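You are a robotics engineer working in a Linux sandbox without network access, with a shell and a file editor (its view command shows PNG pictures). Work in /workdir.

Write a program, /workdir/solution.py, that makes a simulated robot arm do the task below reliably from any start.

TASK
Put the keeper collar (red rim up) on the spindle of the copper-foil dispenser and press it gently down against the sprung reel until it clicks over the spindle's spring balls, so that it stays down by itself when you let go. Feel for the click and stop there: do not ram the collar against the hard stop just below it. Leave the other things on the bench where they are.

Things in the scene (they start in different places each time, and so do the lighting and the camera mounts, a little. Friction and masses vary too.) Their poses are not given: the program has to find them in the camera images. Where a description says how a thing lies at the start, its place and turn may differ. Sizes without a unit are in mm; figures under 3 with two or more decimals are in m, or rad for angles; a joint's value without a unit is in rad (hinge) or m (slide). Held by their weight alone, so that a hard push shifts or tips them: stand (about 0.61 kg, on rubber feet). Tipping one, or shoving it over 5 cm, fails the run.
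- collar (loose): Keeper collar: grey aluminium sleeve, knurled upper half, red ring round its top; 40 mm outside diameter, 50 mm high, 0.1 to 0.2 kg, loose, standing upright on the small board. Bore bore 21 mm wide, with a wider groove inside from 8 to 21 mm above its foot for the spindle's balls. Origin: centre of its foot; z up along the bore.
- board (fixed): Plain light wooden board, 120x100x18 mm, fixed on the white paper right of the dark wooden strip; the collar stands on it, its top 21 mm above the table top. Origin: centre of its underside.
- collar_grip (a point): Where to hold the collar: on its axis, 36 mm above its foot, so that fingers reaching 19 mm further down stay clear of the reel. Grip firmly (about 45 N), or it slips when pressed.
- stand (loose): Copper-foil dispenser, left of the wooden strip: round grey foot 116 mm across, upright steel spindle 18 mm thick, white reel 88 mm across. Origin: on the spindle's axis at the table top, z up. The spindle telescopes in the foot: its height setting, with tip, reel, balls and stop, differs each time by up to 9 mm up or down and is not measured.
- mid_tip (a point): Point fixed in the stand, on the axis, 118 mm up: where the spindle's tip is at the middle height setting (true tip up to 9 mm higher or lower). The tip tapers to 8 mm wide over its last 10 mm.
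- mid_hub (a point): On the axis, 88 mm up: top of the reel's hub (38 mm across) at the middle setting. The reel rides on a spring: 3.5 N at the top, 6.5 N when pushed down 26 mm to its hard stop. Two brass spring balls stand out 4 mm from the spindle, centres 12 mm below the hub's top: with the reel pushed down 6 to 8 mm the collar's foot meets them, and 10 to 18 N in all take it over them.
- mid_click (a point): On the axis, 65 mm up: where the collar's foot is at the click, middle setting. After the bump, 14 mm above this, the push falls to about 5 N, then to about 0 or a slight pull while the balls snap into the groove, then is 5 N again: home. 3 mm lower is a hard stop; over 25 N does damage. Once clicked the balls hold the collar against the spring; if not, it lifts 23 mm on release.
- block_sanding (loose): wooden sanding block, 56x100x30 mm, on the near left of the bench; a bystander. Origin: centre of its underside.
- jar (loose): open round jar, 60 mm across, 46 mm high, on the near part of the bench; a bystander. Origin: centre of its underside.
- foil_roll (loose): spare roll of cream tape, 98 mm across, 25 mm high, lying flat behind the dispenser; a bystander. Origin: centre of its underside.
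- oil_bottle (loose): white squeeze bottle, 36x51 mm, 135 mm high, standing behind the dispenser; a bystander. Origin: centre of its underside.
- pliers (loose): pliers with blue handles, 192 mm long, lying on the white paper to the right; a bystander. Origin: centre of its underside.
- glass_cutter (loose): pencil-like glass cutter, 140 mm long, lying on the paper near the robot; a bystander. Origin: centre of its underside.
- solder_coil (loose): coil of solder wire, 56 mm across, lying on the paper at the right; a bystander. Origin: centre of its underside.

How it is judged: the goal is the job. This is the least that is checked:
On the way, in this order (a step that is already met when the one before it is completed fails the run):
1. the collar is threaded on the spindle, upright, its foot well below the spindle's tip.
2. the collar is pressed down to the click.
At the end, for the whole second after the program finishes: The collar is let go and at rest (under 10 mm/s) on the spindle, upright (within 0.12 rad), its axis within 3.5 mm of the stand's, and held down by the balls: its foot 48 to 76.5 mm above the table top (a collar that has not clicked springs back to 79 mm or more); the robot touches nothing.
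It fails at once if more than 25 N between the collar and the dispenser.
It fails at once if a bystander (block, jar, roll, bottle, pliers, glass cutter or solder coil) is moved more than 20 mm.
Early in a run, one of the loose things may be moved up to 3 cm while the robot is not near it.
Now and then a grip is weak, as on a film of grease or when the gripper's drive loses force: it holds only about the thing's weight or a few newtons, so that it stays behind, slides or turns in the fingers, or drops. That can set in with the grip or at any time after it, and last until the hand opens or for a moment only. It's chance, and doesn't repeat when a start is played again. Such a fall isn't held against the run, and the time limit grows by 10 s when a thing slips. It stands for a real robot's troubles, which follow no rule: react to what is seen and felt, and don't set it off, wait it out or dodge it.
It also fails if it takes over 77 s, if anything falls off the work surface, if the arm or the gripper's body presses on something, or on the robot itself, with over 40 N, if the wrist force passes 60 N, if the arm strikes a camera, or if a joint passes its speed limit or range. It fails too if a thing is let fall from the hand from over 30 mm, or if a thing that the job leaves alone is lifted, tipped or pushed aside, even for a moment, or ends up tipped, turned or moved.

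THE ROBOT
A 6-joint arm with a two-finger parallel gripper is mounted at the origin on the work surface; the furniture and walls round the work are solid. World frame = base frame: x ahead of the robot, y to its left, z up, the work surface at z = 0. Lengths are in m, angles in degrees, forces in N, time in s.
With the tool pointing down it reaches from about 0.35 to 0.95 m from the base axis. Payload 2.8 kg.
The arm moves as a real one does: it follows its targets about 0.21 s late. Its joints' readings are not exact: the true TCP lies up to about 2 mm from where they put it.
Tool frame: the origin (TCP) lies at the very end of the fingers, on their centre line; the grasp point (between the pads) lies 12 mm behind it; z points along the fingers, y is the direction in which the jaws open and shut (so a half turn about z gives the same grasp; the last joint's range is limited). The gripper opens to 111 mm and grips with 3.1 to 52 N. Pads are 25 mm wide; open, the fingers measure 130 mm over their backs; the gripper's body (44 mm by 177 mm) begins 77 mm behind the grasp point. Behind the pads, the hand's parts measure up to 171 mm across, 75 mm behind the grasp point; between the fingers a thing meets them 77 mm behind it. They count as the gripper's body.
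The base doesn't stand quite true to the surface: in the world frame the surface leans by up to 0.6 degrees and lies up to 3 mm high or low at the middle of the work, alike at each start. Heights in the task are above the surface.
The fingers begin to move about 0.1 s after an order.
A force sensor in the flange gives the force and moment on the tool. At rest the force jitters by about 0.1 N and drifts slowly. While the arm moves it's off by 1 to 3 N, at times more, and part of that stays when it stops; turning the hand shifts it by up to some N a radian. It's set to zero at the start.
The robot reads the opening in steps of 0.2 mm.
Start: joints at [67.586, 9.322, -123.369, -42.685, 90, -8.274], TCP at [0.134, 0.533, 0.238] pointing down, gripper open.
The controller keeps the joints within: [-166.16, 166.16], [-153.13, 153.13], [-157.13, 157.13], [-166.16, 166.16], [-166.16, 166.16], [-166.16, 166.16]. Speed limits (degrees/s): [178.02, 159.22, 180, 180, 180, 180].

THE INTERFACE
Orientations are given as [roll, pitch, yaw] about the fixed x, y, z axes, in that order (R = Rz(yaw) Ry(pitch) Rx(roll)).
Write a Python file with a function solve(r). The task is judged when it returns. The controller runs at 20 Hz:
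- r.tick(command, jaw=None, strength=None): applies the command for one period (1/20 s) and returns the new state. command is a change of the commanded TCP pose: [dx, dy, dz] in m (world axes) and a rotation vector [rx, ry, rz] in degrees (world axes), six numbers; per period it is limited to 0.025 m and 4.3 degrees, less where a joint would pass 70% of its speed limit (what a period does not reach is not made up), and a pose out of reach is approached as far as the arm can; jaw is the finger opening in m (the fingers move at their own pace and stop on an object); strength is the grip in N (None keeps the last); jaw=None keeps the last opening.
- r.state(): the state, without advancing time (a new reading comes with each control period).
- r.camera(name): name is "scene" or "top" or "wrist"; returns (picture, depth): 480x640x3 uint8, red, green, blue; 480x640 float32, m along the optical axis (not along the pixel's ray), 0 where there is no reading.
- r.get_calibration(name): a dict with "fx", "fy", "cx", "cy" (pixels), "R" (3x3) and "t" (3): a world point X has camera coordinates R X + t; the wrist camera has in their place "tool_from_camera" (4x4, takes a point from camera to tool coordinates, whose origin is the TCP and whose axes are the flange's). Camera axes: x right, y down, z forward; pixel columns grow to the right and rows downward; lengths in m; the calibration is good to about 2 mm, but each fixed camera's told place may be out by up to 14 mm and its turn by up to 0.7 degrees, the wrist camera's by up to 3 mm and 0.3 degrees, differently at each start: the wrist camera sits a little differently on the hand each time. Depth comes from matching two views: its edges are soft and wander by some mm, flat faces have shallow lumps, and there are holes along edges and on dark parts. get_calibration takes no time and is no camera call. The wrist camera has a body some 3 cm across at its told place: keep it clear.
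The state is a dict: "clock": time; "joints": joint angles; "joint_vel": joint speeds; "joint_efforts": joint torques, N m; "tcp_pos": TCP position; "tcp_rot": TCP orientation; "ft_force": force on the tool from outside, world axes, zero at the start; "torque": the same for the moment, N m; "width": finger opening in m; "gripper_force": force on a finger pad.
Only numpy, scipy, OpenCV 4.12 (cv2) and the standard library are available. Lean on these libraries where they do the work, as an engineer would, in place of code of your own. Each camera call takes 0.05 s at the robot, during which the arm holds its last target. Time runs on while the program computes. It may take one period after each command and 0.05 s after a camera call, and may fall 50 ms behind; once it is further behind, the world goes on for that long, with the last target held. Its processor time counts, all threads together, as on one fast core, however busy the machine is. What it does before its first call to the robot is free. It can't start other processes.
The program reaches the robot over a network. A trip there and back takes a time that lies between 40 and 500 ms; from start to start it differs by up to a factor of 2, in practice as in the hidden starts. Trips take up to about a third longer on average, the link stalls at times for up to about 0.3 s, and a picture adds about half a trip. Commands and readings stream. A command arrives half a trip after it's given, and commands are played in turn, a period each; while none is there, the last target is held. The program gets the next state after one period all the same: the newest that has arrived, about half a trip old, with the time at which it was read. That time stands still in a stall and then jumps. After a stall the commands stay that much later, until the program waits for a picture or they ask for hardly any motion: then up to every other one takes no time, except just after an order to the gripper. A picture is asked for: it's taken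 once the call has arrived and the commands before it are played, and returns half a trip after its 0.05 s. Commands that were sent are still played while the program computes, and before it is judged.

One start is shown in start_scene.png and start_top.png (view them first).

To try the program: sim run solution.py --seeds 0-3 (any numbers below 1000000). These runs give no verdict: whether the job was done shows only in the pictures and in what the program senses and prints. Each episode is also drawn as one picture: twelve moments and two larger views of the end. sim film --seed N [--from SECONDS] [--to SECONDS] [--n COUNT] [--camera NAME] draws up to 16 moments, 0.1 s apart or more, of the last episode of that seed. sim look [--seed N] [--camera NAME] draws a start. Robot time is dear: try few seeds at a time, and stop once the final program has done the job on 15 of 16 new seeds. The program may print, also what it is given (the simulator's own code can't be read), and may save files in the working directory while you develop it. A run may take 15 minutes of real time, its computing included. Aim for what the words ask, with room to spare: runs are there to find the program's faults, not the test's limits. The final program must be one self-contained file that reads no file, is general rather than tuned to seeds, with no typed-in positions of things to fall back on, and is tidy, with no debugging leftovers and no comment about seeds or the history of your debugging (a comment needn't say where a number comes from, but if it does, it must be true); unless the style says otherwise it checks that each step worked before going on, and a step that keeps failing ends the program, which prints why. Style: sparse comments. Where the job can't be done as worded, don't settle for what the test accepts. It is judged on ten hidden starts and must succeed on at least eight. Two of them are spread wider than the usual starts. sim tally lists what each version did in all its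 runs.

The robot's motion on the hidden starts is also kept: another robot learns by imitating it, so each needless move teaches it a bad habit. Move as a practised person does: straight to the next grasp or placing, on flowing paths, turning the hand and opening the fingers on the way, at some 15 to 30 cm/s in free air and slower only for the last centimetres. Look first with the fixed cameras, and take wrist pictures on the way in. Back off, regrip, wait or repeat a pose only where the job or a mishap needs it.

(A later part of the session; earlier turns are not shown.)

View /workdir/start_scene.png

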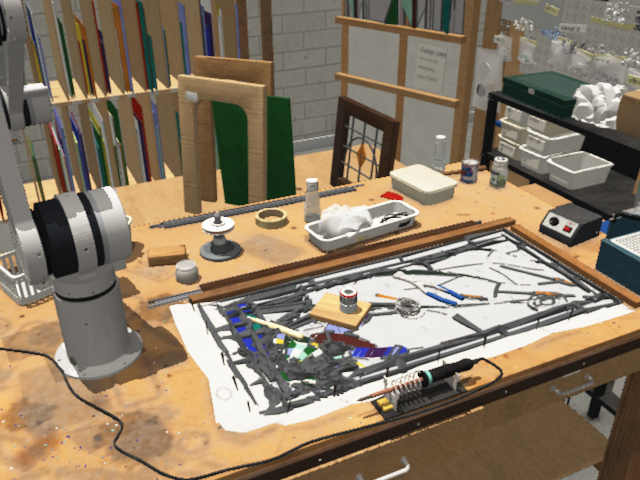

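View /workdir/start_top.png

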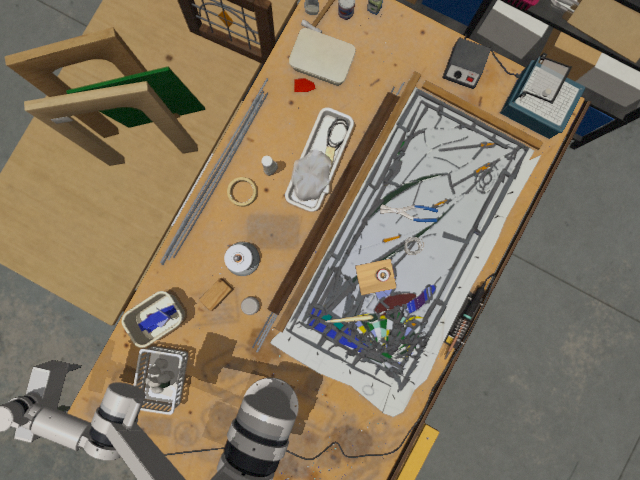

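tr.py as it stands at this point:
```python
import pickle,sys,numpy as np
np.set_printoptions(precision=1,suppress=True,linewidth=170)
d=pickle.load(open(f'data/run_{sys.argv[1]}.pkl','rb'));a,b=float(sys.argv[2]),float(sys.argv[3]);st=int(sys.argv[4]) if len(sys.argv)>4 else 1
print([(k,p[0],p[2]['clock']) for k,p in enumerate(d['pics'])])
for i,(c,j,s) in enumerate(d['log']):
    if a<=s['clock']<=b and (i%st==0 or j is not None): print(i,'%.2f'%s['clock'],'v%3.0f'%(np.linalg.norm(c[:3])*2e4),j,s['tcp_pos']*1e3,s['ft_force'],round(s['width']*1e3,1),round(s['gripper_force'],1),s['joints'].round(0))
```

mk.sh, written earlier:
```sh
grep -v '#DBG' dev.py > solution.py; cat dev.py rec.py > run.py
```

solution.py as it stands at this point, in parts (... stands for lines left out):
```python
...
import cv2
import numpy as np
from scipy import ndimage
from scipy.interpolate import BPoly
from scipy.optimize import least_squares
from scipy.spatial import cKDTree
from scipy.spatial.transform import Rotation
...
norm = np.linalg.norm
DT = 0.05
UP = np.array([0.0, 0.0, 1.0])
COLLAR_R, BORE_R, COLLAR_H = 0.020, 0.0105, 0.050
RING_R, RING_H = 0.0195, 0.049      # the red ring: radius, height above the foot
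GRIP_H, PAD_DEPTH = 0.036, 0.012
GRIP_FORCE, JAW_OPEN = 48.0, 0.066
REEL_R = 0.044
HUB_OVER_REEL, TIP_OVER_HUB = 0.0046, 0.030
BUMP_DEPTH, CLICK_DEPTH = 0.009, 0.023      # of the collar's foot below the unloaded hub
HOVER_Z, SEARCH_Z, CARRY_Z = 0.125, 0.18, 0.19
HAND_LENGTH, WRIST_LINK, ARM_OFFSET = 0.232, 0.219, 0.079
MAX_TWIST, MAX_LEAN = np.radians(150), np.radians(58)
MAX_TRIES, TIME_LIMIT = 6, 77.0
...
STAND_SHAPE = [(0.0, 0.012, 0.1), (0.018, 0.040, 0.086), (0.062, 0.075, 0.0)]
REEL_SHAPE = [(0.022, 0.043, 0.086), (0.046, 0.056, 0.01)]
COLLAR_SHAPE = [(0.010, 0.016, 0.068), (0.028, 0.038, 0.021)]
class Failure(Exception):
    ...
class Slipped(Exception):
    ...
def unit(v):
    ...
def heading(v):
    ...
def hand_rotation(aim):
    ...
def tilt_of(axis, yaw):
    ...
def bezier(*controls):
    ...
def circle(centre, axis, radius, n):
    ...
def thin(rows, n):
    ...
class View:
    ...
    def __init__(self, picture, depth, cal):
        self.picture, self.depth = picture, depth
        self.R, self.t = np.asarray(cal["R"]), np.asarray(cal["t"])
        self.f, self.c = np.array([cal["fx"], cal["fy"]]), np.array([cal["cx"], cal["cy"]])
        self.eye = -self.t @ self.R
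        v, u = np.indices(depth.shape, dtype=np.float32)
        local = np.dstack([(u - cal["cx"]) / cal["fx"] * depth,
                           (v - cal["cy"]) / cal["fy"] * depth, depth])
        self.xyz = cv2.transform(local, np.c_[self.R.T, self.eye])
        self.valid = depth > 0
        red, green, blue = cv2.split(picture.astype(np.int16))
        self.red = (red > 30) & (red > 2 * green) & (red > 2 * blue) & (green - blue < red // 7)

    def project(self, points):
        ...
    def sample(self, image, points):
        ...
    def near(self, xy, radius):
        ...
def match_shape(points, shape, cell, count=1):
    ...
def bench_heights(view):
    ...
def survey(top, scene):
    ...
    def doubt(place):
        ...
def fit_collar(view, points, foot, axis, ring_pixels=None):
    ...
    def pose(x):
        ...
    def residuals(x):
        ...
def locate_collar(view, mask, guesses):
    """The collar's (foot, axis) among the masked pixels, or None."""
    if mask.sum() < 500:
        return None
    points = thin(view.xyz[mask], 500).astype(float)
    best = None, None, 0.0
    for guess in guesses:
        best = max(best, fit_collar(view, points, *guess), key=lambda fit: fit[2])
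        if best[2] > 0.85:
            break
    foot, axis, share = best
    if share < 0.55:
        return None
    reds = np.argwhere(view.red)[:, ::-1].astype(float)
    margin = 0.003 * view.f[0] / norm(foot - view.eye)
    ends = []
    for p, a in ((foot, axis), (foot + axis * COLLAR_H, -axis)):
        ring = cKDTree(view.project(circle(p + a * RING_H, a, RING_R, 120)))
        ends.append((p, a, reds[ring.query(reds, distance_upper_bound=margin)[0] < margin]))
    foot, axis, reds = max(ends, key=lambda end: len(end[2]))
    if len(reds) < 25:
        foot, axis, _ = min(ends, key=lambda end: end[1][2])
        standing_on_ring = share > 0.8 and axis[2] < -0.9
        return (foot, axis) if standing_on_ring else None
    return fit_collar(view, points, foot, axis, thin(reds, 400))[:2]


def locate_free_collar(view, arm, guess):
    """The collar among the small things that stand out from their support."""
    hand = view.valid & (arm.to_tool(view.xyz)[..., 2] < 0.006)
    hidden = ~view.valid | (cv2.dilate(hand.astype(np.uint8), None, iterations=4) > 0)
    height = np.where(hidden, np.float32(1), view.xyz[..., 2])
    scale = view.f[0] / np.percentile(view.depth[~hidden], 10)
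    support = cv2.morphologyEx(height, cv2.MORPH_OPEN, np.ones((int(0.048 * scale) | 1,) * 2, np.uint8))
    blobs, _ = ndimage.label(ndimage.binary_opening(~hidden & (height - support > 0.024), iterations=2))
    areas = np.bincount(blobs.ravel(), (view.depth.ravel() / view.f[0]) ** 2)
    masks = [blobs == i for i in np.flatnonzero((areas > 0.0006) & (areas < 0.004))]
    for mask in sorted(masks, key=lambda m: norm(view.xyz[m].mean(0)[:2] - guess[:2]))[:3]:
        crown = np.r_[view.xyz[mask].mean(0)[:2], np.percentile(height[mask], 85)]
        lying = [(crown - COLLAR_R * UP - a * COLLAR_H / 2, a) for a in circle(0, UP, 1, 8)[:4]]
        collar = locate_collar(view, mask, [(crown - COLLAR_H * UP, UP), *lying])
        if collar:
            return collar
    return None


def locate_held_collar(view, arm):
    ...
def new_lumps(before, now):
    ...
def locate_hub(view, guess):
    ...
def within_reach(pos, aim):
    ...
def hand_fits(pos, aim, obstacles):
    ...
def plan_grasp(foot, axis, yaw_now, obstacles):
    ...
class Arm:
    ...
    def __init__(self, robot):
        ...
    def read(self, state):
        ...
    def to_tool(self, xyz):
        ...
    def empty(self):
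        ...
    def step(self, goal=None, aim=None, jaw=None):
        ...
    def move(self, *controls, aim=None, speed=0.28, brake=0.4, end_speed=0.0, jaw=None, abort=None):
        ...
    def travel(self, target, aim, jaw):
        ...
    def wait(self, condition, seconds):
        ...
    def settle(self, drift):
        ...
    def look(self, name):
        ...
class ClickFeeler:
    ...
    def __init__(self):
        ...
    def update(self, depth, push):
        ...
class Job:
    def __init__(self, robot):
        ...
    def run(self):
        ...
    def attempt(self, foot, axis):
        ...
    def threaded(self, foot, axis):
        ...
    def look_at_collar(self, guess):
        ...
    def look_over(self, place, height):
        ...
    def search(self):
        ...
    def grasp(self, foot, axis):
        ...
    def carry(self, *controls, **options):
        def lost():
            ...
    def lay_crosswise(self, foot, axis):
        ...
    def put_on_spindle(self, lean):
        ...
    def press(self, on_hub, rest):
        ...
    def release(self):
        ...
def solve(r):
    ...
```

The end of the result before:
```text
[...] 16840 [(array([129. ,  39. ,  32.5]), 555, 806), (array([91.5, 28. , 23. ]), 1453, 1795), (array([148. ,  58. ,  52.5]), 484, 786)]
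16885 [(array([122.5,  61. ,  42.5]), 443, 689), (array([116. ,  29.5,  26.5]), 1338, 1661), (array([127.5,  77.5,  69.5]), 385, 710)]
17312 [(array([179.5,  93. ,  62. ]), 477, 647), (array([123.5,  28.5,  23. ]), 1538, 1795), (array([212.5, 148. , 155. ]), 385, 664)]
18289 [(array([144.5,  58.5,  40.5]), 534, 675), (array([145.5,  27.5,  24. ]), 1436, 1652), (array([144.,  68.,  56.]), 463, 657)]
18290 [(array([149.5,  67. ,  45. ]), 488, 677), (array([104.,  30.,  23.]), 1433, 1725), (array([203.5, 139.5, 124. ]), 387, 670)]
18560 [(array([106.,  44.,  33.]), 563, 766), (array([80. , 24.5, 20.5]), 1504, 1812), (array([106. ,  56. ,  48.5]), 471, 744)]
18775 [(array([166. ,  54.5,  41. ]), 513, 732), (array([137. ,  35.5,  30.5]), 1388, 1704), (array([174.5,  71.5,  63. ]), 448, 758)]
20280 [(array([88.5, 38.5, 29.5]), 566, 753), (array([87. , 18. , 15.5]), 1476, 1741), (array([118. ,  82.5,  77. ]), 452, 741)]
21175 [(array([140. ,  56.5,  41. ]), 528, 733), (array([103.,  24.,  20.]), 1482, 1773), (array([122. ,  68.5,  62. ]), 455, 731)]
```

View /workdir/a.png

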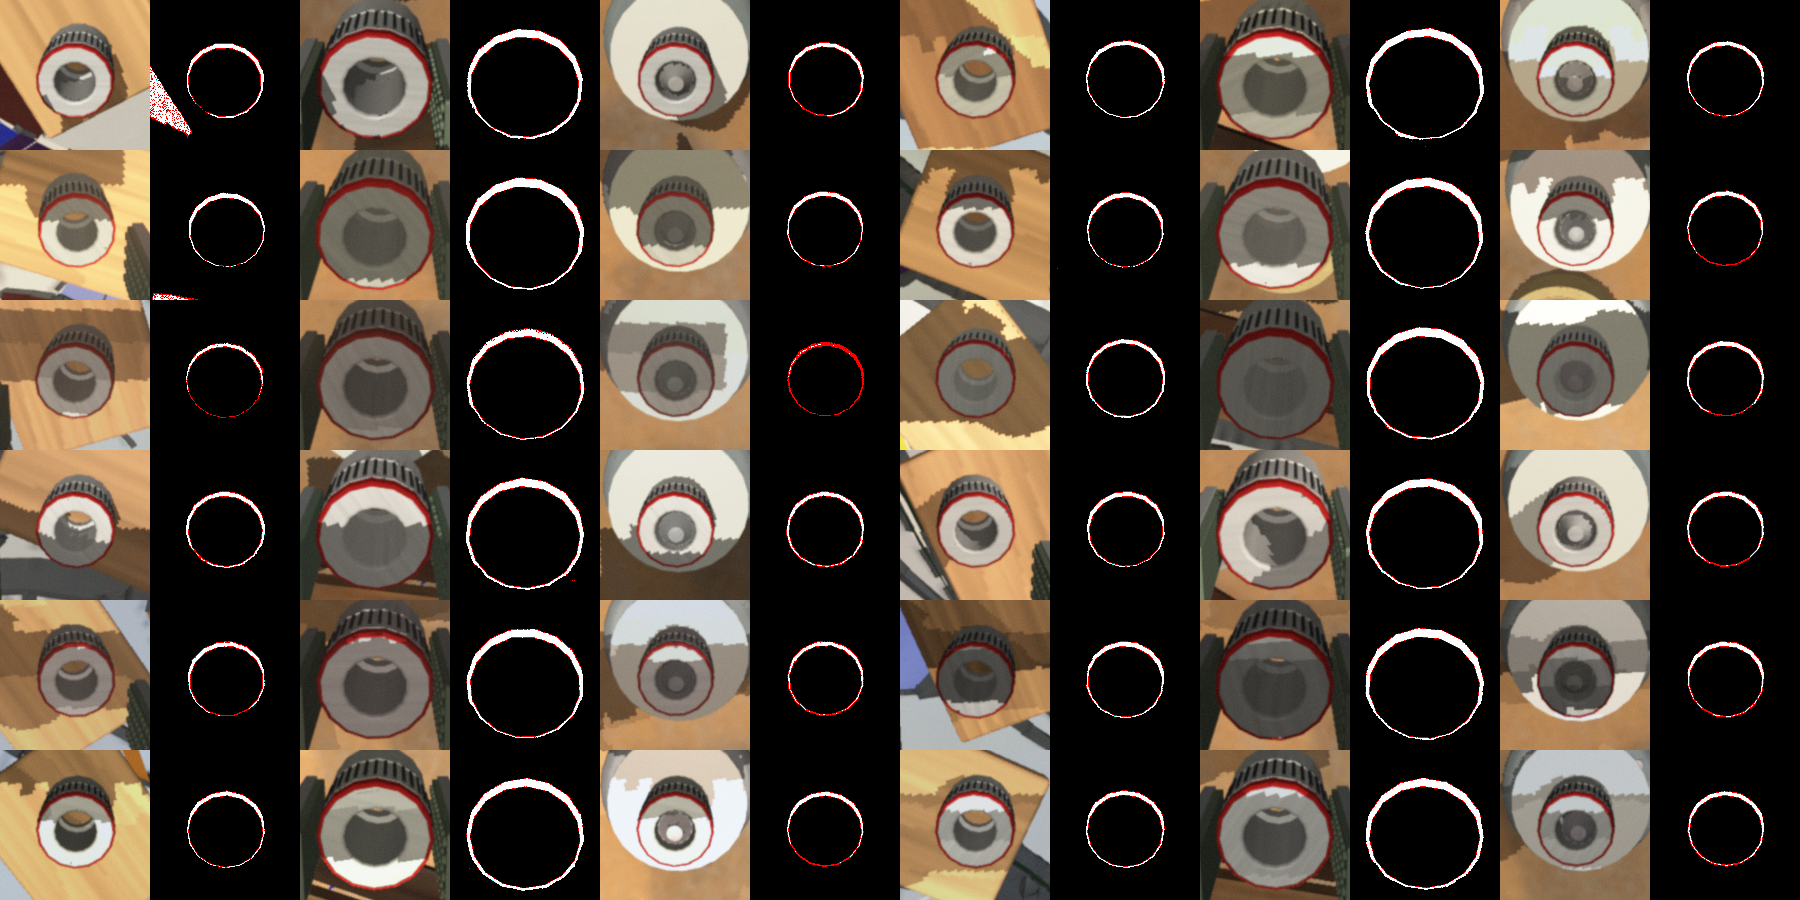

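```bash
cd /workdir; python3 - <<'E'
s=open('dev.py').read()
s=s.replace('''cv2.split(picture.astype(np.int16))
        self.red = (red > 30) & (red > 2 * green) & (red > 2 * blue) & (green - blue < red // 7)''','''cv2.split(picture.astype(np.float32))
        self.red = (red > 1.3 * np.maximum(green, blue) + 8) & (green - blue < 0.25 * (red - green))''')
a=s.index('    reds = np.argwhere(view.red)');b=s.index('def locate_free_collar')
s=s[:a]+'''    reds = np.argwhere(view.red)[:, ::-1].astype(float)
    on_collar = cv2.erode(mask.astype(np.uint8), None)[view.red] > 0
    margin = 0.003 * view.f[0] / norm(foot - view.eye)
    ends = []
    for p, a in ((foot, axis), (foot + axis * COLLAR_H, -axis)):
        ring = cKDTree(view.project(circle(p + a * RING_H, a, RING_R, 120)))
        ends.append((p, a, ring.query(reds, distance_upper_bound=margin)[0] < margin))
    foot, axis, on_ring = max(ends, key=lambda end: np.sum(end[2] & on_collar))
    print("collar", foot, axis, round(share, 2), [int(np.sum(e[2] & on_collar)) for e in ends], mask.sum())  #DBG
    if np.sum(on_ring & on_collar) < 20:
        foot, axis, _ = min(ends, key=lambda end: end[1][2])
        standing_on_ring = share > 0.8 and axis[2] < -0.9
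        return (foot, axis) if standing_on_ring else None
    return fit_collar(view, points, foot, axis, thin(reds[on_ring], 400))[:2]


'''+s[b:]
open('dev.py','w').write(s)
E
cat > fault.py <<'E'

def _tick(s,c,jaw=None,strength=None):
    if not hasattr(s,'ph'):
        s.ph=0;s.n=0;s.f=FAULTS[('%.5f'%-s.r.get_calibration('top')['t'][0])[2:]];print('FAULT',s.f)
    st=s.r.state();p=st['tcp_pos'];kind,par=s.f
    if s.ph==0 and st['gripper_force']>20: s.ph=1;s.p0=p.copy()
    if s.ph==1:
        if kind=='stay' or (kind=='drop' and np.linalg.norm(p-s.p0)>par): s.ph=2;jaw=.043
        if kind in('weak','blip') and p[1]>-.05 and st['ft_force'][2]>par: s.ph=2;jaw=0.;strength=3.1
    elif s.ph==2:
        s.n+=1
        if (kind=='stay' and p[2]>s.p0[2]+.01) or (kind=='drop' and s.n>5) or (kind=='blip' and s.n>8): s.ph=3;jaw=0.;strength=48
    st=s.r.tick(c,jaw=jaw,strength=strength); s.log.append((list(c),jaw,st)); return st
_Rec.tick=_tick
E
sh mk.sh; (cat run.py fault.py; echo "FAULTS={'16840':('stay',0),'16699':('weak',2),'16357':('blip',6),'18560':('drop',.12),'16885':('drop',.35)}") > inj.py
sim run inj.py --seeds 0-4 > o.txt; grep -v '^    P ' o.txt
```

```text
seed 0: ran (10.9 s, 0.24 s of it while the program computed)
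  peaks (forces smoothed over 0.04 s; joint_speed as a share of its limit): {'wrist_N': 8.03, 'joint_speed': 0.32}
  printed:
    FAULT ('stay', 0)
    collar [ 0.4138 -0.2799  0.0231] [0.0001 0.0102 0.9999] 0.97 [568, 114] 4768
    grasp 4.7583 [ 0.4139 -0.2794  0.0471] [68.3852  0.    ]
    The collar slipped out of the fingers.
    lumps scene [array([ 0.5208, -0.01  ], dtype=float32)]
    collar [0.7152 0.0616 0.0054] [-0.9207  0.3902 -0.0098] 0.81 [0, 0] 1704
    lumps top []
    lumps scene [array([ 0.5276, -0.0095], dtype=float32)]
    lumps top []
    Stopped: the collar cannot be found.
    tag 16840
    weak 19 [(6.82, 0.0), (6.86, 0.0), (6.9, 0.0), (6.97, 0.0), (7.02, 0.0), (7.07, 0.0)]
seed 1: ran (22.29 s, 0.22 s of it while the program computed)
  peaks (forces smoothed over 0.04 s; joint_speed as a share of its limit): {'wrist_N': 17.19, 'joint_speed': 0.33}
  printed:
    FAULT ('weak', 2)
    collar [ 0.3761 -0.3106  0.0226] [-0.0058  0.0143  0.9999] 0.96 [456, 94] 4645
    grasp 5.075 [ 0.3758 -0.3099  0.0465] [64.7406  0.    ]
    collar [0.5426 0.0856 0.1659] [-0.0028  0.0197  0.9998] 0.95 [927, 152] 11265
    hub 0.0146 [0.5988 0.1057] [0.5982 0.1052 0.0791] 120 115
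    held 9.3917 [ 0.0021 -0.0002  0.0251] [-0.0045  0.0138  0.9999] [0.6004 0.105  0.1088]
    outcome no bump 13.2917 depth 17.4 peak 8.7 at 11.0 dip inf level 0.0
    The press ended without a click: no bump.
    collar [0.5991 0.1058 0.0845] [-0.0128  0.0097  0.9999] 0.89 [615, 122] 6160
    grasp 14.8417 [0.5986 0.1062 0.1084] [64.7406  0.    ]
    outcome click 19.35 depth 23.3 peak 18.0 at 8.3 dip 0.6 level 8.4
    collar [0.5983 0.1062 0.0609] [-0.0082  0.0021  1.    ] 0.77 [470, 109] 5469
    final [ 0.0005  0.0015 -0.0229] [-0.0179 -0.0054  0.9998]
    The collar is on the spindle and stays down.
    tag 16699
    weak 0 []
seed 2: ran (24.71 s, 0.26 s of it while the program computed)
  peaks (forces smoothed over 0.04 s; joint_speed as a share of its limit): {'wrist_N': 13.11, 'joint_speed': 0.23}
  printed:
    FAULT ('blip', 6)
    collar [ 0.4018 -0.4494  0.0234] [0.0001 0.01   0.9999] 0.96 [559, 113] 4801
    grasp 5.4083 [ 0.4018 -0.4489  0.0473] [65.1428  0.    ]
    collar [0.6346 0.0391 0.1654] [0.0024 0.0109 0.9999] 0.95 [845, 149] 11223
    hub 0.0152 [0.6596 0.0943] [0.6577 0.0913 0.0818] 120 120
    held 10.0583 [-0.0002  0.      0.0256] [-0.0028  0.0069  1.    ] [0.6574 0.0913 0.112 ]
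    outcome no click 15.7 depth 24.5 peak 12.6 at 8.7 dip 5.9 level 9.2
    The press ended without a click: no click.
    collar [0.6574 0.0917 0.0868] [-0.0083  0.0062  0.9999] 0.92 [595, 135] 6079
    grasp 17.1583 [0.6573 0.0919 0.1106] [65.1428  0.    ]
    outcome click 21.7083 depth 23.3 peak 12.5 at 9.2 dip -2.5 level 5.7
    collar [0.6576 0.0916 0.0631] [-0.0131  0.0063  0.9999] 0.81 [575, 111] 5409
    final [ 0.0003  0.0009 -0.0234] [-0.0174 -0.0035  0.9998]
    The collar is on the spindle and stays down.
    tag 16357
    weak 0 []
seed 3: ran (12.6 s, 0.2 s of it while the program computed)
  peaks (forces smoothed over 0.04 s; joint_speed as a share of its limit): {'wrist_N': 2.97, 'joint_speed': 0.41}
  printed:
    FAULT ('drop', 0.12)
    collar [ 0.3538 -0.2731  0.023 ] [0.0004 0.0099 1.    ] 0.97 [581, 154] 4555
    grasp 5.0667 [ 0.3539 -0.2727  0.0468] [75.9638  0.    ]
    The collar slipped out of the fingers.
    lumps scene [array([0.4783, 0.0532], dtype=float32), array([ 0.2933, -0.2157], dtype=float32), array([0.4777, 0.0565], dtype=float32)]
    collar [ 0.3242 -0.223   0.024 ] [-0.9994  0.0331 -0.0031] 0.99 [244, 0] 3767
    Stopped: the hand cannot get at the collar where it is.
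    tag 18560
    weak 38 [(6.62, 45.8), (6.65, 42.1), (6.72, 41.1), (6.77, 41.1), (6.82, 41.0), (6.86, 41.0)]
seed 4: stopped at 13.17 s: the force at the wrist passed 60 N (13.17 s, 0.24 s of it while the program computed)
  peaks (forces smoothed over 0.04 s; joint_speed as a share of its limit): {'wrist_N': 62.02, 'joint_speed': 0.23}
  printed:
    FAULT ('drop', 0.35)
    collar [ 0.4808 -0.4115  0.0227] [-0.0044  0.0095  0.9999] 0.95 [600, 107] 4745
    grasp 5.3583 [ 0.4806 -0.411   0.0466] [82.4054  0.    ]
    The collar slipped out of the fingers.
    collar [0.7337 0.0158 0.0393] [-0.0239 -0.1512  0.9882] 0.56 [0, 0] 4338
    collar [0.2945 0.0331 0.0153] [0.0786 0.9968 0.0152] 0.98 [84, 0] 1844
    grasp 10.4167 [0.2963 0.0557 0.0103] [85.0808 45.    ]
seed 0 drawn, picture: /workdir/pics/film_26_0.png
seed 1 drawn, picture: /workdir/pics/film_26_1.png
seed 2 drawn, picture: /workdir/pics/film_26_2.png
seed 3 drawn, picture: /workdir/pics/film_26_3.png
seed 4 drawn, picture: /workdir/pics/film_26_4.png
5 run
```

View /workdir/pics/film_26_0.png

View /workdir/pics/film_26_3.png

View /workdir/pics/film_26_4.png

```bash
cd /workdir; for t in 16840 18560 16885; do cp data/run_$t.pkl data/run_f$t.pkl; done; python3 tr.py 16840 6 9 2; python3 tr.py 16885 7.8 14 2; awk '/^seed 1:/{f=1} /^seed 2:/{exit} f&&/^    P /' o.txt | tail -150 | awk 'NR%2==0'
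```

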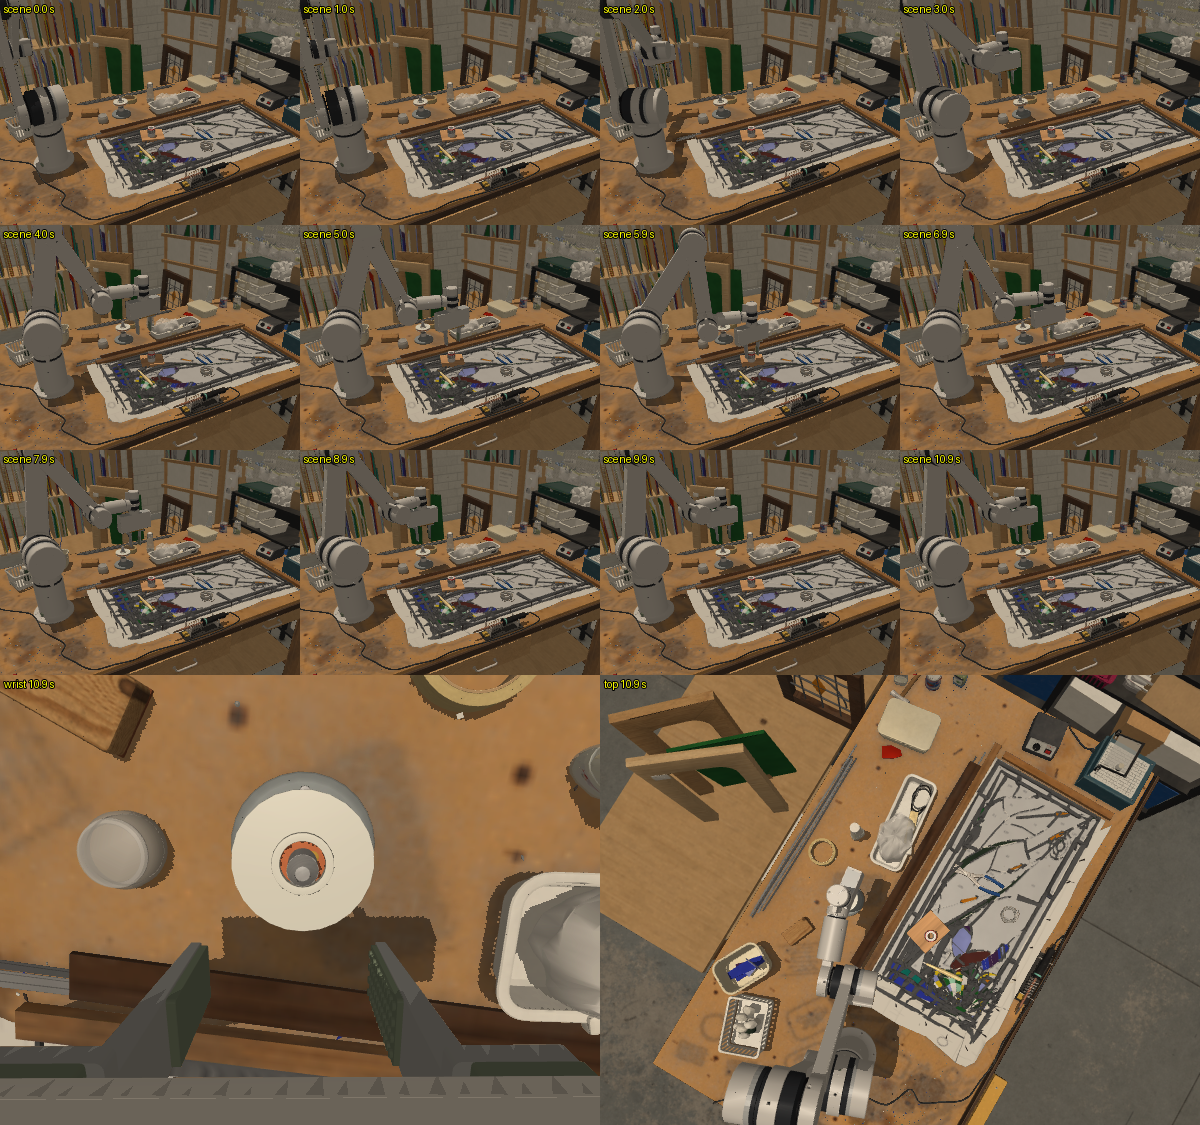

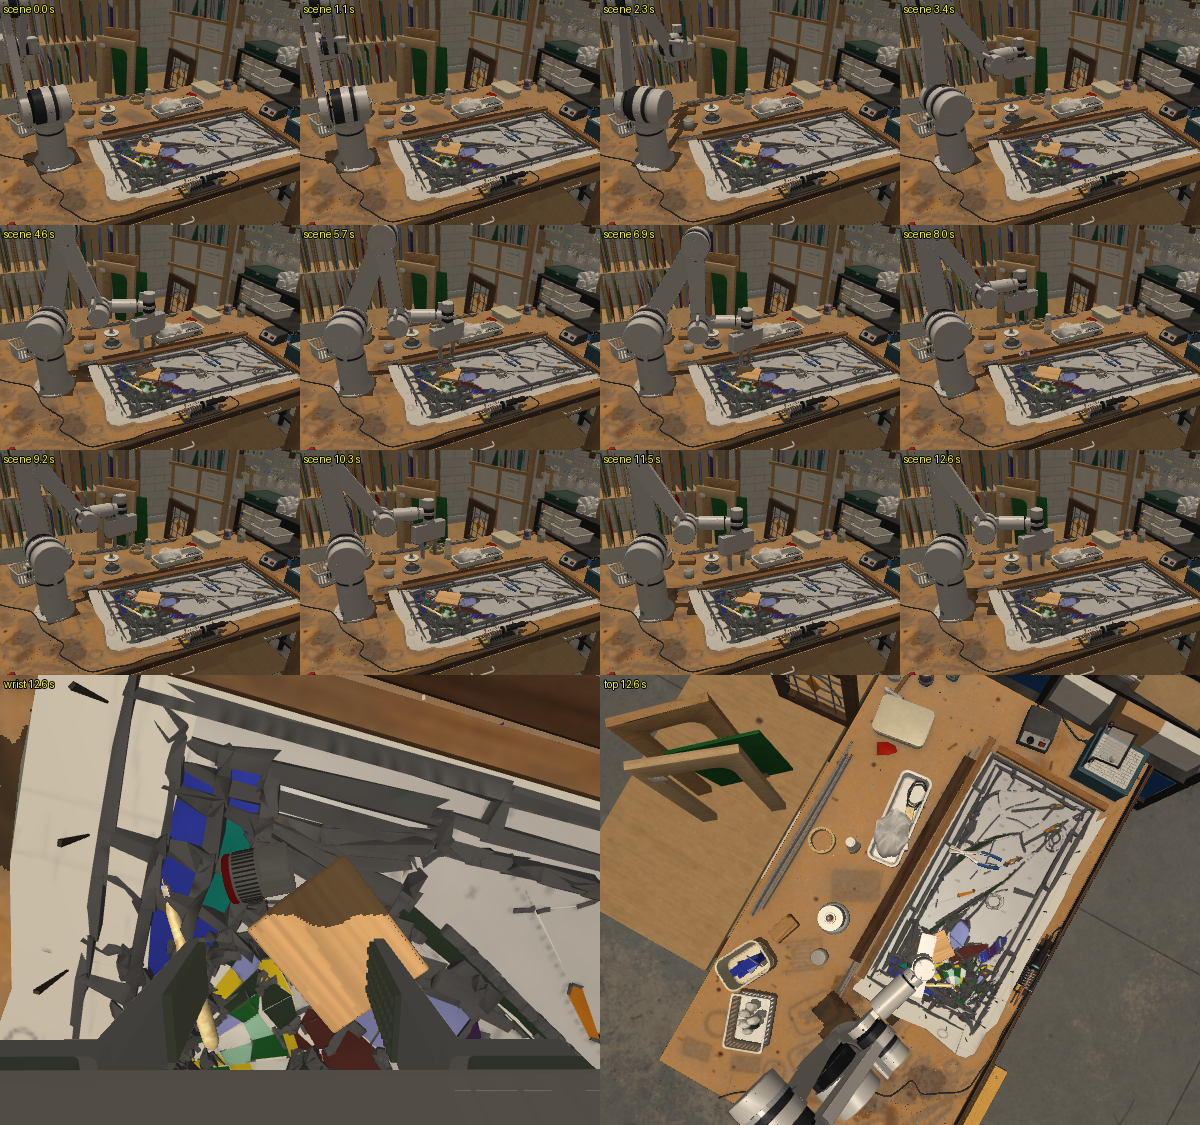

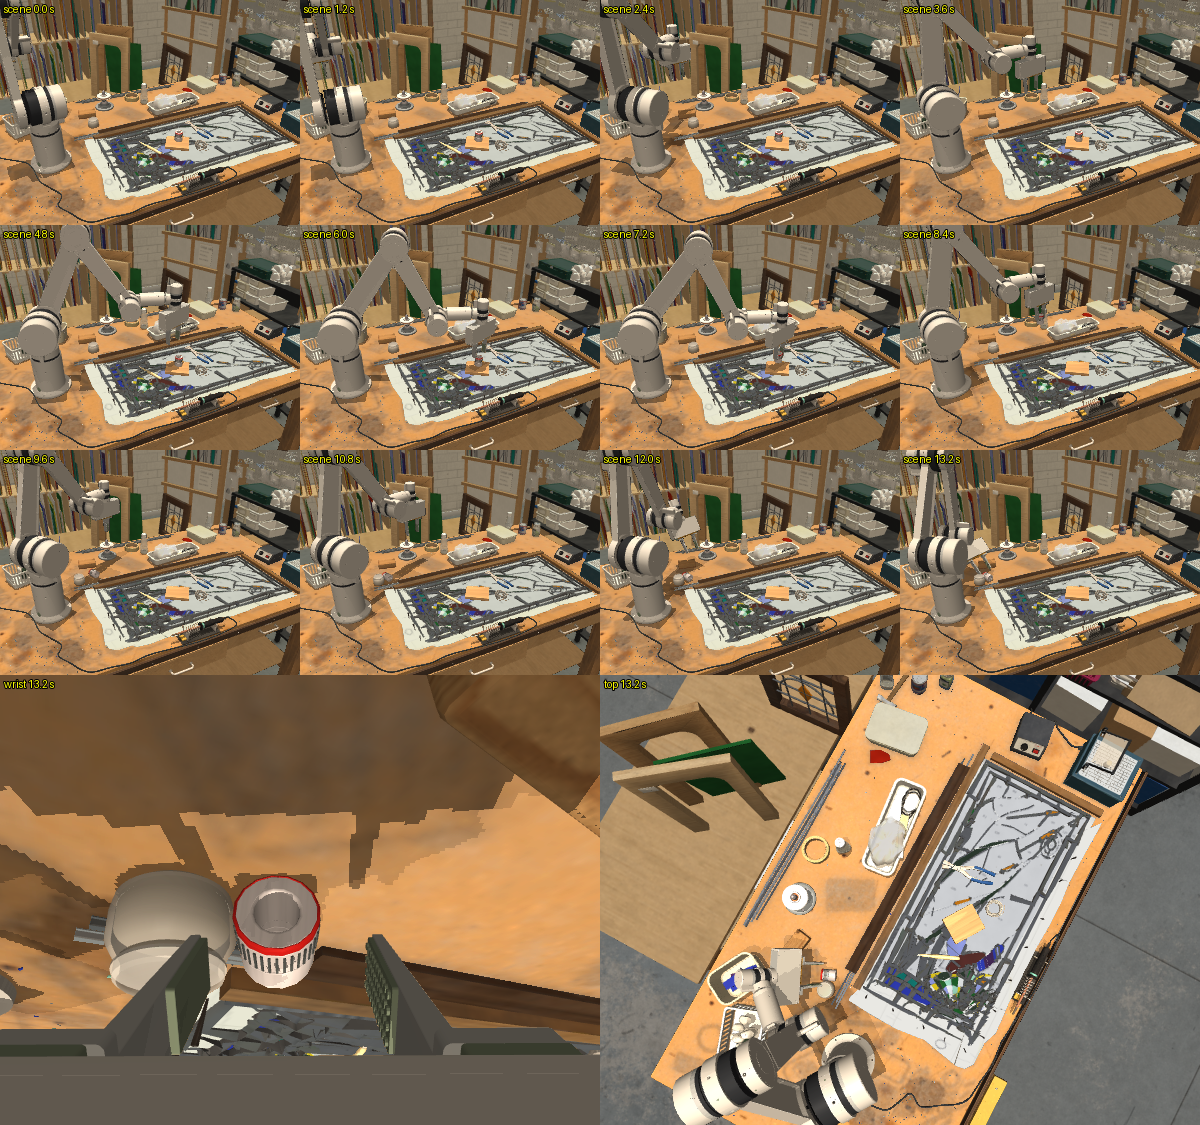

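```text
[(0, 'top', 0.125), (1, 'scene', 0.2667), (2, 'wrist', 4.7583), (3, 'scene', 7.3417), (4, 'wrist', 8.8667), (5, 'top', 9.1833), (6, 'scene', 9.35), (7, 'top', 9.5667)]
108 6.02 v  0 None [ 414.9 -279.8   49. ] [1.3 0.2 0.3] 45.7 0.1 [ -43.   37. -139.  -86.   90. -111.]
110 6.11 v 35 None [ 414.8 -279.7   49.1] [ 1.5 -0.2 -0.3] 40.0 48.0 [ -43.   37. -139.  -86.   90. -111.]
111 6.17 v 70 0.043 [ 414.7 -279.7   49.1] [ 1.3 -0.1  0.1] 40.0 48.0 [ -43.   37. -139.  -86.   90. -111.]
112 6.22 v105 None [ 414.7 -279.7   49.1] [0.1 0.5 5. ] 40.0 48.0 [ -43.   37. -139.  -86.   90. -111.]
114 6.31 v175 None [ 414.8 -279.7   49. ] [-0.1  1.   8.1] 40.0 48.0 [ -43.   37. -139.  -86.   90. -111.]
116 6.41 v245 None [ 413.9 -278.9   49.2] [ 1.8 -0.7 -0.6] 42.5 0.1 [ -43.   37. -139.  -86.   90. -111.]
118 6.52 v280 None [ 412.4 -277.5   56.3] [ 0.1 -1.1 -1.9] 43.0 0.1 [ -43.   35. -139.  -84.   90. -111.]
120 6.62 v280 0.0 [ 412.3 -277.4   72.4] [ 1.1  0.1 -0.8] 43.0 0.0 [ -43.   31. -139.  -80.   90. -111.]
122 6.71 v280 None [ 411.1 -275.6   91.9] [ 2.4 -0.9  0.4] 43.0 0.0 [ -43.   27. -139.  -76.   90. -111.]
124 6.82 v280 None [ 413.7 -268.   118.4] [ 1.3 -1.6 -0.7] 39.6 0.0 [ -42.   22. -139.  -70.   90. -110.]
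126 6.90 v280 None [ 419.6 -257.6  138.2] [ 0.3 -1.3  2.6] 30.6 0.0 [ -41.   18. -139.  -66.   90. -109.]
128 7.02 v160 None [ 429.7 -235.9  159. ] [ 0.9 -1.1  0.7] 16.6 0.0 [ -38.   14. -138.  -62.   90. -106.]
130 7.12 v 40 None [ 439.3 -213.5  170.4] [0.8 0.4 1.1] 4.4 0.0 [ -35.   12. -138.  -59.   90. -103.]
132 7.39 v 35 0.066 [ 457.2 -170.5  182.3] [1.1 0.2 1. ] 0.5 0.0 [ -30.   10. -137.  -56.   90.  -98.]
134 7.48 v105 None [ 459.6 -166.9  183.6] [ 1.6 -0.1 -0.3] 0.5 0.0 [ -29.   10. -137.  -56.   90.  -98.]
136 7.58 v175 None [ 461.1 -164.6  184.7] [ 1.8 -0.5 -0.5] 4.7 0.0 [ -29.    9. -136.  -56.   90.  -97.]
138 7.69 v245 None [ 463.6 -159.2  186.2] [ 0.7 -0.5  0. ] 16.8 0.0 [ -28.    9. -136.  -55.   90.  -96.]
140 7.79 v280 None [ 468.1 -148.8  188.4] [ 1.1 -0.4 -0. ] 28.9 0.0 [ -27.    9. -136.  -55.   90.  -95.]
142 7.88 v253 None [ 474.1 -134.1  191. ] [ 1.  -0.4  1. ] 40.2 0.0 [ -25.    9. -136.  -55.   90.  -93.]
144 7.99 v211 None [ 483.1 -111.3  194. ] [-0.4 -1.7 -0.5] 53.6 0.0 [ -22.    9. -135.  -54.   90.  -90.]
146 8.09 v169 None [492.2 -88.5 197.4] [0.8 0.2 0.5] 63.8 0.0 [ -19.    9. -134.  -53.   90.  -88.]
148 8.18 v126 None [499.8 -69.9 200.5] [0.2 0.5 0.5] 65.7 0.0 [ -17.    9. -134.  -53.   90.  -85.]
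150 8.29 v 81 None [508.6 -46.5 200.5] [ 2.2 -0.3 -0.1] 66.0 0.0 [ -14.   10. -133.  -53.   90.  -83.]
152 8.39 v 27 None [513.1 -30.2 196.6] [ 1.2 -0.4  1.2] 66.0 0.0 [ -12.   10. -132.  -53.   90.  -81.]
154 8.48 v  0 None [516.2 -19.4 191.5] [ 1.1 -0.4  0.9] 66.0 0.0 [ -11.   11. -132.  -54.   90.  -79.]
156 8.58 v  0 None [518.7 -13.1 185.4] [ 1.2  0.1 -0.8] 66.0 0.0 [ -10.   13. -132.  -55.   90.  -79.]
158 8.69 v  0 None [519.7 -10.8 181. ] [ 1.  -0.4 -0.1] 66.0 0.0 [ -10.   13. -132.  -55.   90.  -78.]
[(0, 'top', 0.15), (1, 'scene', 0.3167), (2, 'wrist', 5.3583), (3, 'wrist', 9.9667), (4, 'wrist', 16.825)]
144 7.87 v280 None [ 498.3 -290.7  175.7] [ 2.4 -0.1 -0.7] 39.8 48.0 [ -38.   20. -124.  -55.   90. -120.]
146 7.95 v280 None [ 500.7 -267.8  180.1] [ 0.2  1.7 -2.1] 39.8 48.0 [ -36.   19. -125.  -54.   90. -118.]
148 8.07 v280 None [ 504.2 -235.5  184.9] [ 0.3 -2.  -2.6] 39.8 48.0 [ -33.   17. -127.  -54.   90. -116.]
150 8.16 v280 None [ 506.9 -210.   187.8] [ 1.6 -2.7 -1.7] 39.8 48.0 [ -31.   16. -128.  -54.   90. -113.]
152 8.27 v280 None [ 510.2 -179.7  190.5] [ 0.8 -0.4 -1.2] 39.8 48.0 [ -28.   14. -129.  -54.   90. -110.]
154 8.35 v280 None [ 512.7 -156.4  192.1] [ 0.6  0.5 -1.9] 39.8 48.0 [ -25.   14. -130.  -54.   90. -108.]
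156 8.47 v280 None [ 516.1 -123.7  193.9] [-0.8  0.5 -1.4] 39.8 48.0 [ -22.   13. -130.  -54.   90. -104.]
158 8.57 v280 None [519.1 -95.7 194.9] [-0.9 -0.7 -2.9] 39.8 48.0 [ -19.   12. -131.  -54.   90. -101.]
160 8.66 v280 None [521.9 -70.  195.6] [ 1.6 -1.2 -1.6] 39.8 48.0 [ -16.   12. -131.  -54.   90.  -99.]
162 8.76 v271 None [524.5 -41.8 195.9] [ 1.4  0.3 -2.7] 39.8 48.0 [ -13.   12. -131.  -53.   90.  -95.]
164 8.87 v230 None [525.5 -11.  195.4] [ 0.8 -0.5 -1.7] 39.8 48.0 [ -10.   12. -131.  -53.   90.  -92.]
166 8.95 v187 None [526.2  12.5 195.7] [ 1.9  0.6 -2.1] 39.8 48.0 [  -7.   12. -131.  -53.   90.  -90.]
168 9.07 v145 None [529.7  43.7 197.2] [ 0.7  0.1 -1. ] 39.8 48.0 [  -4.   12. -130.  -53.   90.  -86.]
170 9.17 v101 None [531.9  67.7 196.6] [-0.1 -0.6 -0.1] 39.8 48.0 [  -1.   13. -129.  -53.   90.  -84.]
172 9.27 v 55 None [533.7  87.9 195.9] [ 1.9 -1.2 -2.1] 39.8 48.0 [   1.   14. -128.  -53.   90.  -81.]
174 9.37 v  0 None [535.1 104.  195.3] [ 1.2 -0.  -1.3] 39.8 48.0 [   3.   14. -128.  -52.   90.  -80.]
176 9.45 v  0 None [535.7 114.2 194.1] [ 1.1 -0.2 -1.4] 39.8 48.0 [   4.   15. -127.  -52.   90.  -79.]
178 9.56 v  0 None [536.  122.4 192.2] [ 0.9 -0.7 -1.4] 39.8 48.0 [   5.   15. -127.  -52.   90.  -78.]
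180 9.66 v  0 None [536.  125.4 191.2] [ 1.4 -0.7 -1.5] 39.8 48.0 [   5.   15. -127.  -52.   90.  -78.]
182 9.76 v  0 None [536.1 126.2 191.1] [ 0.9 -0.9 -2. ] 39.8 48.0 [   5.   15. -127.  -52.   90.  -77.]
184 10.12 v 70 None [536.1 127.  190.7] [ 0.9 -0.7 -1.8] 39.8 48.0 [   5.   15. -127.  -52.   90.  -77.]
186 10.23 v140 None [536.1 127.1 190.7] [ 0.8 -0.5 -2. ] 39.8 48.0 [   5.   15. -127.  -52.   90.  -77.]
188 10.32 v150 None [537.3 128.3 190.8] [ 0.2 -1.2 -2.4] 39.8 48.0 [   5.   15. -126.  -52.   90.  -77.]
190 10.43 v136 None [541.8 132.9 190.4] [-0.2 -0.8 -2.1] 39.8 48.0 [   6.   16. -126.  -52.   90.  -77.]
192 10.53 v110 None [549.4 141.8 186.9] [ 0.1 -1.  -2. ] 39.8 48.0 [   6.   18. -124.  -52.   90.  -76.]
194 10.62 v 83 None [554.5 149.3 180.8] [ 0.5 -0.3 -1.2] 39.8 48.0 [   7.   19. -123.  -52.   90.  -75.]
196 10.72 v 56 None [559.5 156.7 171.3] [ 0.9 -1.2 -1.9] 39.8 48.0 [   8.   21. -122.  -53.   90.  -75.]
198 10.83 v 35 None [563.5 161.3 160.2] [ 1.3 -0.6 -2.2] 39.8 48.0 [   8.   23. -122.  -54.   90.  -74.]
200 10.93 v 35 None [565.7 162.6 153.7] [ 0.8 -0.1 -2.5] 39.8 48.0 [   8.   24. -122.  -56.   90.  -74.]
202 11.03 v 35 None [568.1 163.1 149.7] [ 0.8 -0.2 -1.2] 39.8 48.0 [   8.   25. -122.  -57.   90.  -74.]
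204 11.13 v 35 None [570.1 163.4 148.1] [ 0.4 -0.  -1.1] 39.8 48.0 [   8.   25. -122.  -57.   90.  -74.]
206 11.22 v 35 None [570.  163.4 145.1] [ 0.2 -0.3 -0.9] 39.8 48.0 [   8.   26. -122.  -58.   90.  -74.]
208 11.33 v 35 None [568.7 163.3 140.1] [ 0.3 -0.6 -2. ] 39.8 48.0 [   8.   26. -122.  -59.   90.  -74.]
210 11.43 v 35 None [568.1 163.3 135.8] [ 0.6 -0.  -1.8] 39.8 48.0 [   8.   27. -123.  -59.   90.  -74.]
212 11.53 v 35 None [567.7 163.2 132.2] [ 0.8 -0.2 -2.4] 39.8 48.0 [   8.   27. -123.  -60.   90.  -74.]
214 11.62 v 35 None [567.3 163.2 128.8] [ 0.4 -0.1 -1.9] 39.8 48.0 [   8.   28. -123.  -61.   90.  -74.]
216 11.73 v 28 None [567.  163.1 124.6] [ 1.2  0.1 -1.7] 39.8 48.0 [   8.   28. -123.  -61.   90.  -74.]
218 11.83 v 22 None [566.8 163.1 121.1] [ 0.6 -0.5 -1.6] 39.8 48.0 [   8.   29. -123.  -62.   90.  -74.]
220 11.93 v 18 None [566.6 163.1 117.9] [ 0.4 -0.6 -0.6] 39.8 48.0 [   8.   29. -123.  -62.   90.  -74.]
222 12.03 v 14 None [566.5 163.1 114.7] [ 0.8 -0.6 -1.6] 39.8 48.0 [   8.   30. -123.  -63.   90.  -74.]
224 12.13 v 11 None [566.5 163.  112.1] [ 0.8 -0.3 -1.5] 39.8 48.0 [   8.   30. -123.  -63.   90.  -74.]
226 12.22 v 11 None [566.5 163.1 110.4] [ 0.8 -0.1 -2. ] 39.8 48.0 [   8.   30. -123.  -64.   90.  -74.]
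228 12.30 v 11 None [567.  163.1 109.7] [-0.1 -0.5  2. ] 39.8 48.0 [   8.   30. -123.  -64.   90.  -74.]
230 12.43 v  0 None [567.3 163.2 108.2] [-0.4 -0.5  2.4] 39.8 48.0 [   8.   31. -123.  -64.   90.  -74.]
232 12.53 v 11 None [567.4 163.2 107.2] [ 0.1 -0.5  2.3] 39.8 48.0 [   8.   31. -123.  -64.   90.  -74.]
234 12.63 v 11 None [567.1 163.1 106. ] [1.8 0.  2.7] 39.8 48.0 [   8.   31. -123.  -65.   90.  -74.]
236 12.73 v 11 None [567.  163.1 105. ] [ 1.8 -0.1  2.6] 39.8 48.0 [   8.   31. -124.  -65.   90.  -74.]
238 12.83 v 11 None [567.  163.1 103.9] [ 2.2 -0.4  2.6] 39.8 48.0 [   8.   31. -124.  -65.   90.  -74.]
240 12.93 v 11 None [566.9 163.1 102.7] [ 1.2 -0.4  4.2] 39.8 48.0 [   8.   31. -124.  -65.   90.  -74.]
242 13.03 v 11 None [567.2 163.2 101.9] [ 0.7 -0.2  7.4] 39.8 48.0 [   8.   32. -124.  -65.   90.  -74.]
244 13.13 v 11 None [567.7 163.2 101.4] [-1.7 -0.8 13.2] 39.8 48.0 [   8.   32. -124.  -66.   90.  -74.]
246 13.22 v 11 None [568.  163.3 100.8] [-1.4 -1.1 13. ] 39.8 48.0 [   8.   32. -124.  -66.   90.  -74.]
248 13.31 v 11 None [568.  163.3  99.8] [-0.9 -0.7 11.3] 39.8 48.0 [   8.   32. -124.  -66.   90.  -74.]
250 13.43 v 11 None [567.9 163.2  98.2] [ 1.6 -0.7  7.8] 39.8 48.0 [   8.   32. -124.  -66.   90.  -74.]
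252 13.53 v 11 None [567.4 163.   96.6] [ 2.6 -1.5  5.2] 39.8 48.0 [   8.   32. -124.  -66.   90.  -74.]
254 13.63 v 11 None [567.3 162.9  95.3] [ 3.  -1.2  5.3] 39.8 48.0 [   8.   33. -124.  -66.   90.  -74.]
256 13.72 v  6 None [567.2 162.9  94.2] [ 3.3 -1.5  5.5] 39.8 48.0 [   8.   33. -124.  -67.   90.  -74.]
258 13.83 v  3 None [567.1 162.9  92.9] [ 4.  -1.5  5.4] 39.8 48.0 [   8.   33. -124.  -67.   90.  -74.]
260 13.93 v  3 None [567.  162.9  91.8] [ 4.  -1.5  5.2] 39.8 48.0 [   8.   33. -124.  -67.   90.  -74.]
    P 10.30 cmd -34.2 meas -51.3 [-5.7 -0.8] [ 1.1 -0.3  0. ] 48
    P 10.40 cmd -30.8 meas -43.3 [-2.8  0. ] [-0.1  0.3 -0.4] 48
    P 10.50 cmd -27.2 meas -38.8 [-0.5  0.3] [ 0.   0.2 -0. ] 48
    P 10.60 cmd -23.7 meas -36.6 [1.6 0.4] [ 0.2  0.1 -0.2] 48
    P 10.69 cmd -20.2 meas -34.8 [3.1 0.5] [-0.7 -0.5  0.1] 48
    P 10.80 cmd -16.7 meas -30.6 [2.8 0.5] [-0.7  0.5  0.2] 48
    P 10.89 cmd -13.2 meas -26.2 [1.6 0.5] [ 0.   0.3 -0.1] 48
    P 10.99 cmd -9.7 meas -21.9 [0.9 0.4] [ 0.3 -0.3  0.2] 48
    P 11.09 cmd -6.2 meas -18.2 [0.3 0.4] [-0.5 -0.4  0.2] 48
    P 11.20 cmd -3.3 meas -14.5 [-0.1  0.4] [-0.2 -0.1  0.5] 48
    P 11.30 cmd -1.0 meas -10.9 [-0.4  0.4] [-0.4  0.1  0. ] 48
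    P 11.40 cmd 0.9 meas -7.4 [-0.7  0.4] [ 0.3 -0.1 -0.2] 48
    P 11.50 cmd 2.4 meas -4.3 [-0.8  0.4] [-0.1 -0.3 -0. ] 48
    P 11.60 cmd 3.5 meas -1.9 [-0.8  0.4] [-0.5  0.2  0. ] 48
    P 11.70 cmd 4.6 meas -0.3 [-0.5  0.4] [-1.2 -0.4  3.3] 48
    P 11.80 cmd 5.7 meas 0.9 [-0.2  0.4] [-1.1 -0.1  3.6] 48
    P 11.90 cmd 6.8 meas 2.0 [0.  0.4] [-1.2 -0.3  4.2] 3
    P 11.98 cmd 7.9 meas 3.0 [0.1 0.4] [-0.8 -0.9  3.9] 3
    P 12.09 cmd 9.0 meas 4.5 [-0.2  0.4] [ 1.2 -0.4  4.2] 3
    P 12.19 cmd 10.1 meas 5.7 [-0.3  0.4] [ 0.7 -0.1  4.7] 3
    P 12.30 cmd 11.2 meas 6.9 [-0.2  0.4] [0.4 0.  6.8] 3
    P 12.40 cmd 12.3 meas 7.7 [0.  0.4] [ 0.1 -0.9  8.1] 3
    P 12.49 cmd 13.4 meas 8.7 [0.1 0.4] [-0.1 -0.3  8.4] 3
    P 12.60 cmd 14.5 meas 9.9 [0.1 0.4] [ 0.  -0.1  8.4] 3
    P 12.70 cmd 15.6 meas 11.0 [0.1 0.4] [-0.1 -0.   8.7] 3
    P 12.80 cmd 16.7 meas 12.1 [0.1 0.4] [ 0.1 -0.1  8.1] 3
    P 12.90 cmd 17.8 meas 13.2 [0.1 0.4] [0.8 0.1 7.9] 3
    P 13.00 cmd 18.9 meas 14.3 [0.1 0.4] [ 0.5 -0.8  8. ] 3
    P 13.10 cmd 19.9 meas 15.4 [0.1 0.4] [ 0.4 -0.2  7.8] 3
    P 13.19 cmd 20.4 meas 16.4 [0.1 0.4] [ 0.2 -0.4  7.7] 3
    P 13.29 cmd 20.7 meas 17.4 [0.1 0.4] [ 0.6 -0.   7.9] 3
    P 16.17 cmd 1.8 meas -0.7 [ 0. -0.] [-0.1 -0.4  3.1] 48
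    P 16.27 cmd 3.1 meas -0.7 [0.  0.3] [ 0.  -2.4  4.3] 48
    P 16.37 cmd 4.2 meas -0.6 [0.1 0.5] [ 0.7 -3.8  5. ] 48
    P 16.46 cmd 5.3 meas -0.1 [0.1 0.6] [ 0.6 -4.2  5. ] 48
    P 16.57 cmd 6.4 meas 1.1 [0.2 0.6] [ 1.2 -4.7  5.7] 48
    P 16.66 cmd 7.5 meas 2.4 [0.  0.6] [ 2.8 -5.1  6. ] 48
    P 16.77 cmd 8.6 meas 3.5 [0.  0.6] [ 2.6 -5.7  6.3] 48
    P 16.87 cmd 9.7 meas 4.6 [0.1 0.6] [ 2.9 -5.7  6.2] 48
    P 16.97 cmd 10.8 meas 5.7 [0.1 0.6] [ 2.5 -6.3  7. ] 48
    P 17.07 cmd 11.9 meas 6.7 [0.2 0.6] [ 1.7 -6.4  8.2] 48
    P 17.17 cmd 13.0 meas 7.4 [0.5 0.6] [ 1.6 -6.3 10.9] 48
    P 17.27 cmd 14.1 meas 8.0 [0.9 0.6] [-1.2 -6.4 16. ] 48
    P 17.36 cmd 15.2 meas 8.7 [1.2 0.6] [-2.2 -6.7 17. ] 48
    P 17.47 cmd 16.3 meas 9.9 [1.1 0.6] [-1.2 -6.9 13.8] 48
    P 17.60 cmd 17.4 meas 12.1 [0.6 0.5] [ 2.4 -7.1  8.7] 48
    P 17.71 cmd 18.5 meas 13.5 [0.4 0.5] [ 3.2 -6.3  7.5] 48
    P 17.82 cmd 19.6 meas 14.7 [0.4 0.4] [ 3.  -6.6  7.9] 48
    P 17.89 cmd 20.2 meas 15.5 [0.4 0.4] [ 3.2 -6.6  8.6] 48
    P 18.02 cmd 20.6 meas 16.8 [0.4 0.4] [ 2.6 -7.1  8.4] 48
    P 18.12 cmd 20.9 meas 17.8 [0.4 0.4] [ 3.4 -7.6  8.2] 48
    P 18.22 cmd 21.2 meas 18.6 [0.4 0.4] [ 3.5 -7.5  7.5] 48
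    P 18.31 cmd 21.5 meas 19.1 [0.3 0.4] [ 3.8 -7.6  6.4] 48
    P 18.41 cmd 21.8 meas 19.5 [0.3 0.4] [ 3.9 -7.6  5.7] 48
    P 18.52 cmd 22.1 meas 19.9 [0.2 0.4] [ 3.8 -7.   5. ] 48
    P 18.62 cmd 22.4 meas 20.4 [0.2 0.4] [ 4.5 -6.6  3.5] 48
    P 18.71 cmd 22.7 meas 20.9 [-0.   0.5] [ 4.5 -6.2  2.6] 48
    P 18.80 cmd 23.0 meas 21.5 [-0.2  0.5] [ 4.7 -4.6  1.2] 48
    P 18.92 cmd 23.3 meas 22.0 [-0.3  0.5] [ 3.5 -4.   0.6] 48
    P 19.02 cmd 23.6 meas 22.3 [-0.3  0.5] [ 3.7 -3.9  1.1] 48
    P 19.12 cmd 23.9 meas 22.6 [-0.2  0.5] [ 3.9 -3.7  1.4] 48
    P 19.22 cmd 24.2 meas 22.9 [-0.2  0.5] [ 4.  -3.8  2.3] 48
    P 19.32 cmd 24.5 meas 23.2 [-0.2  0.5] [ 4.2 -3.6  2.5] 48
```

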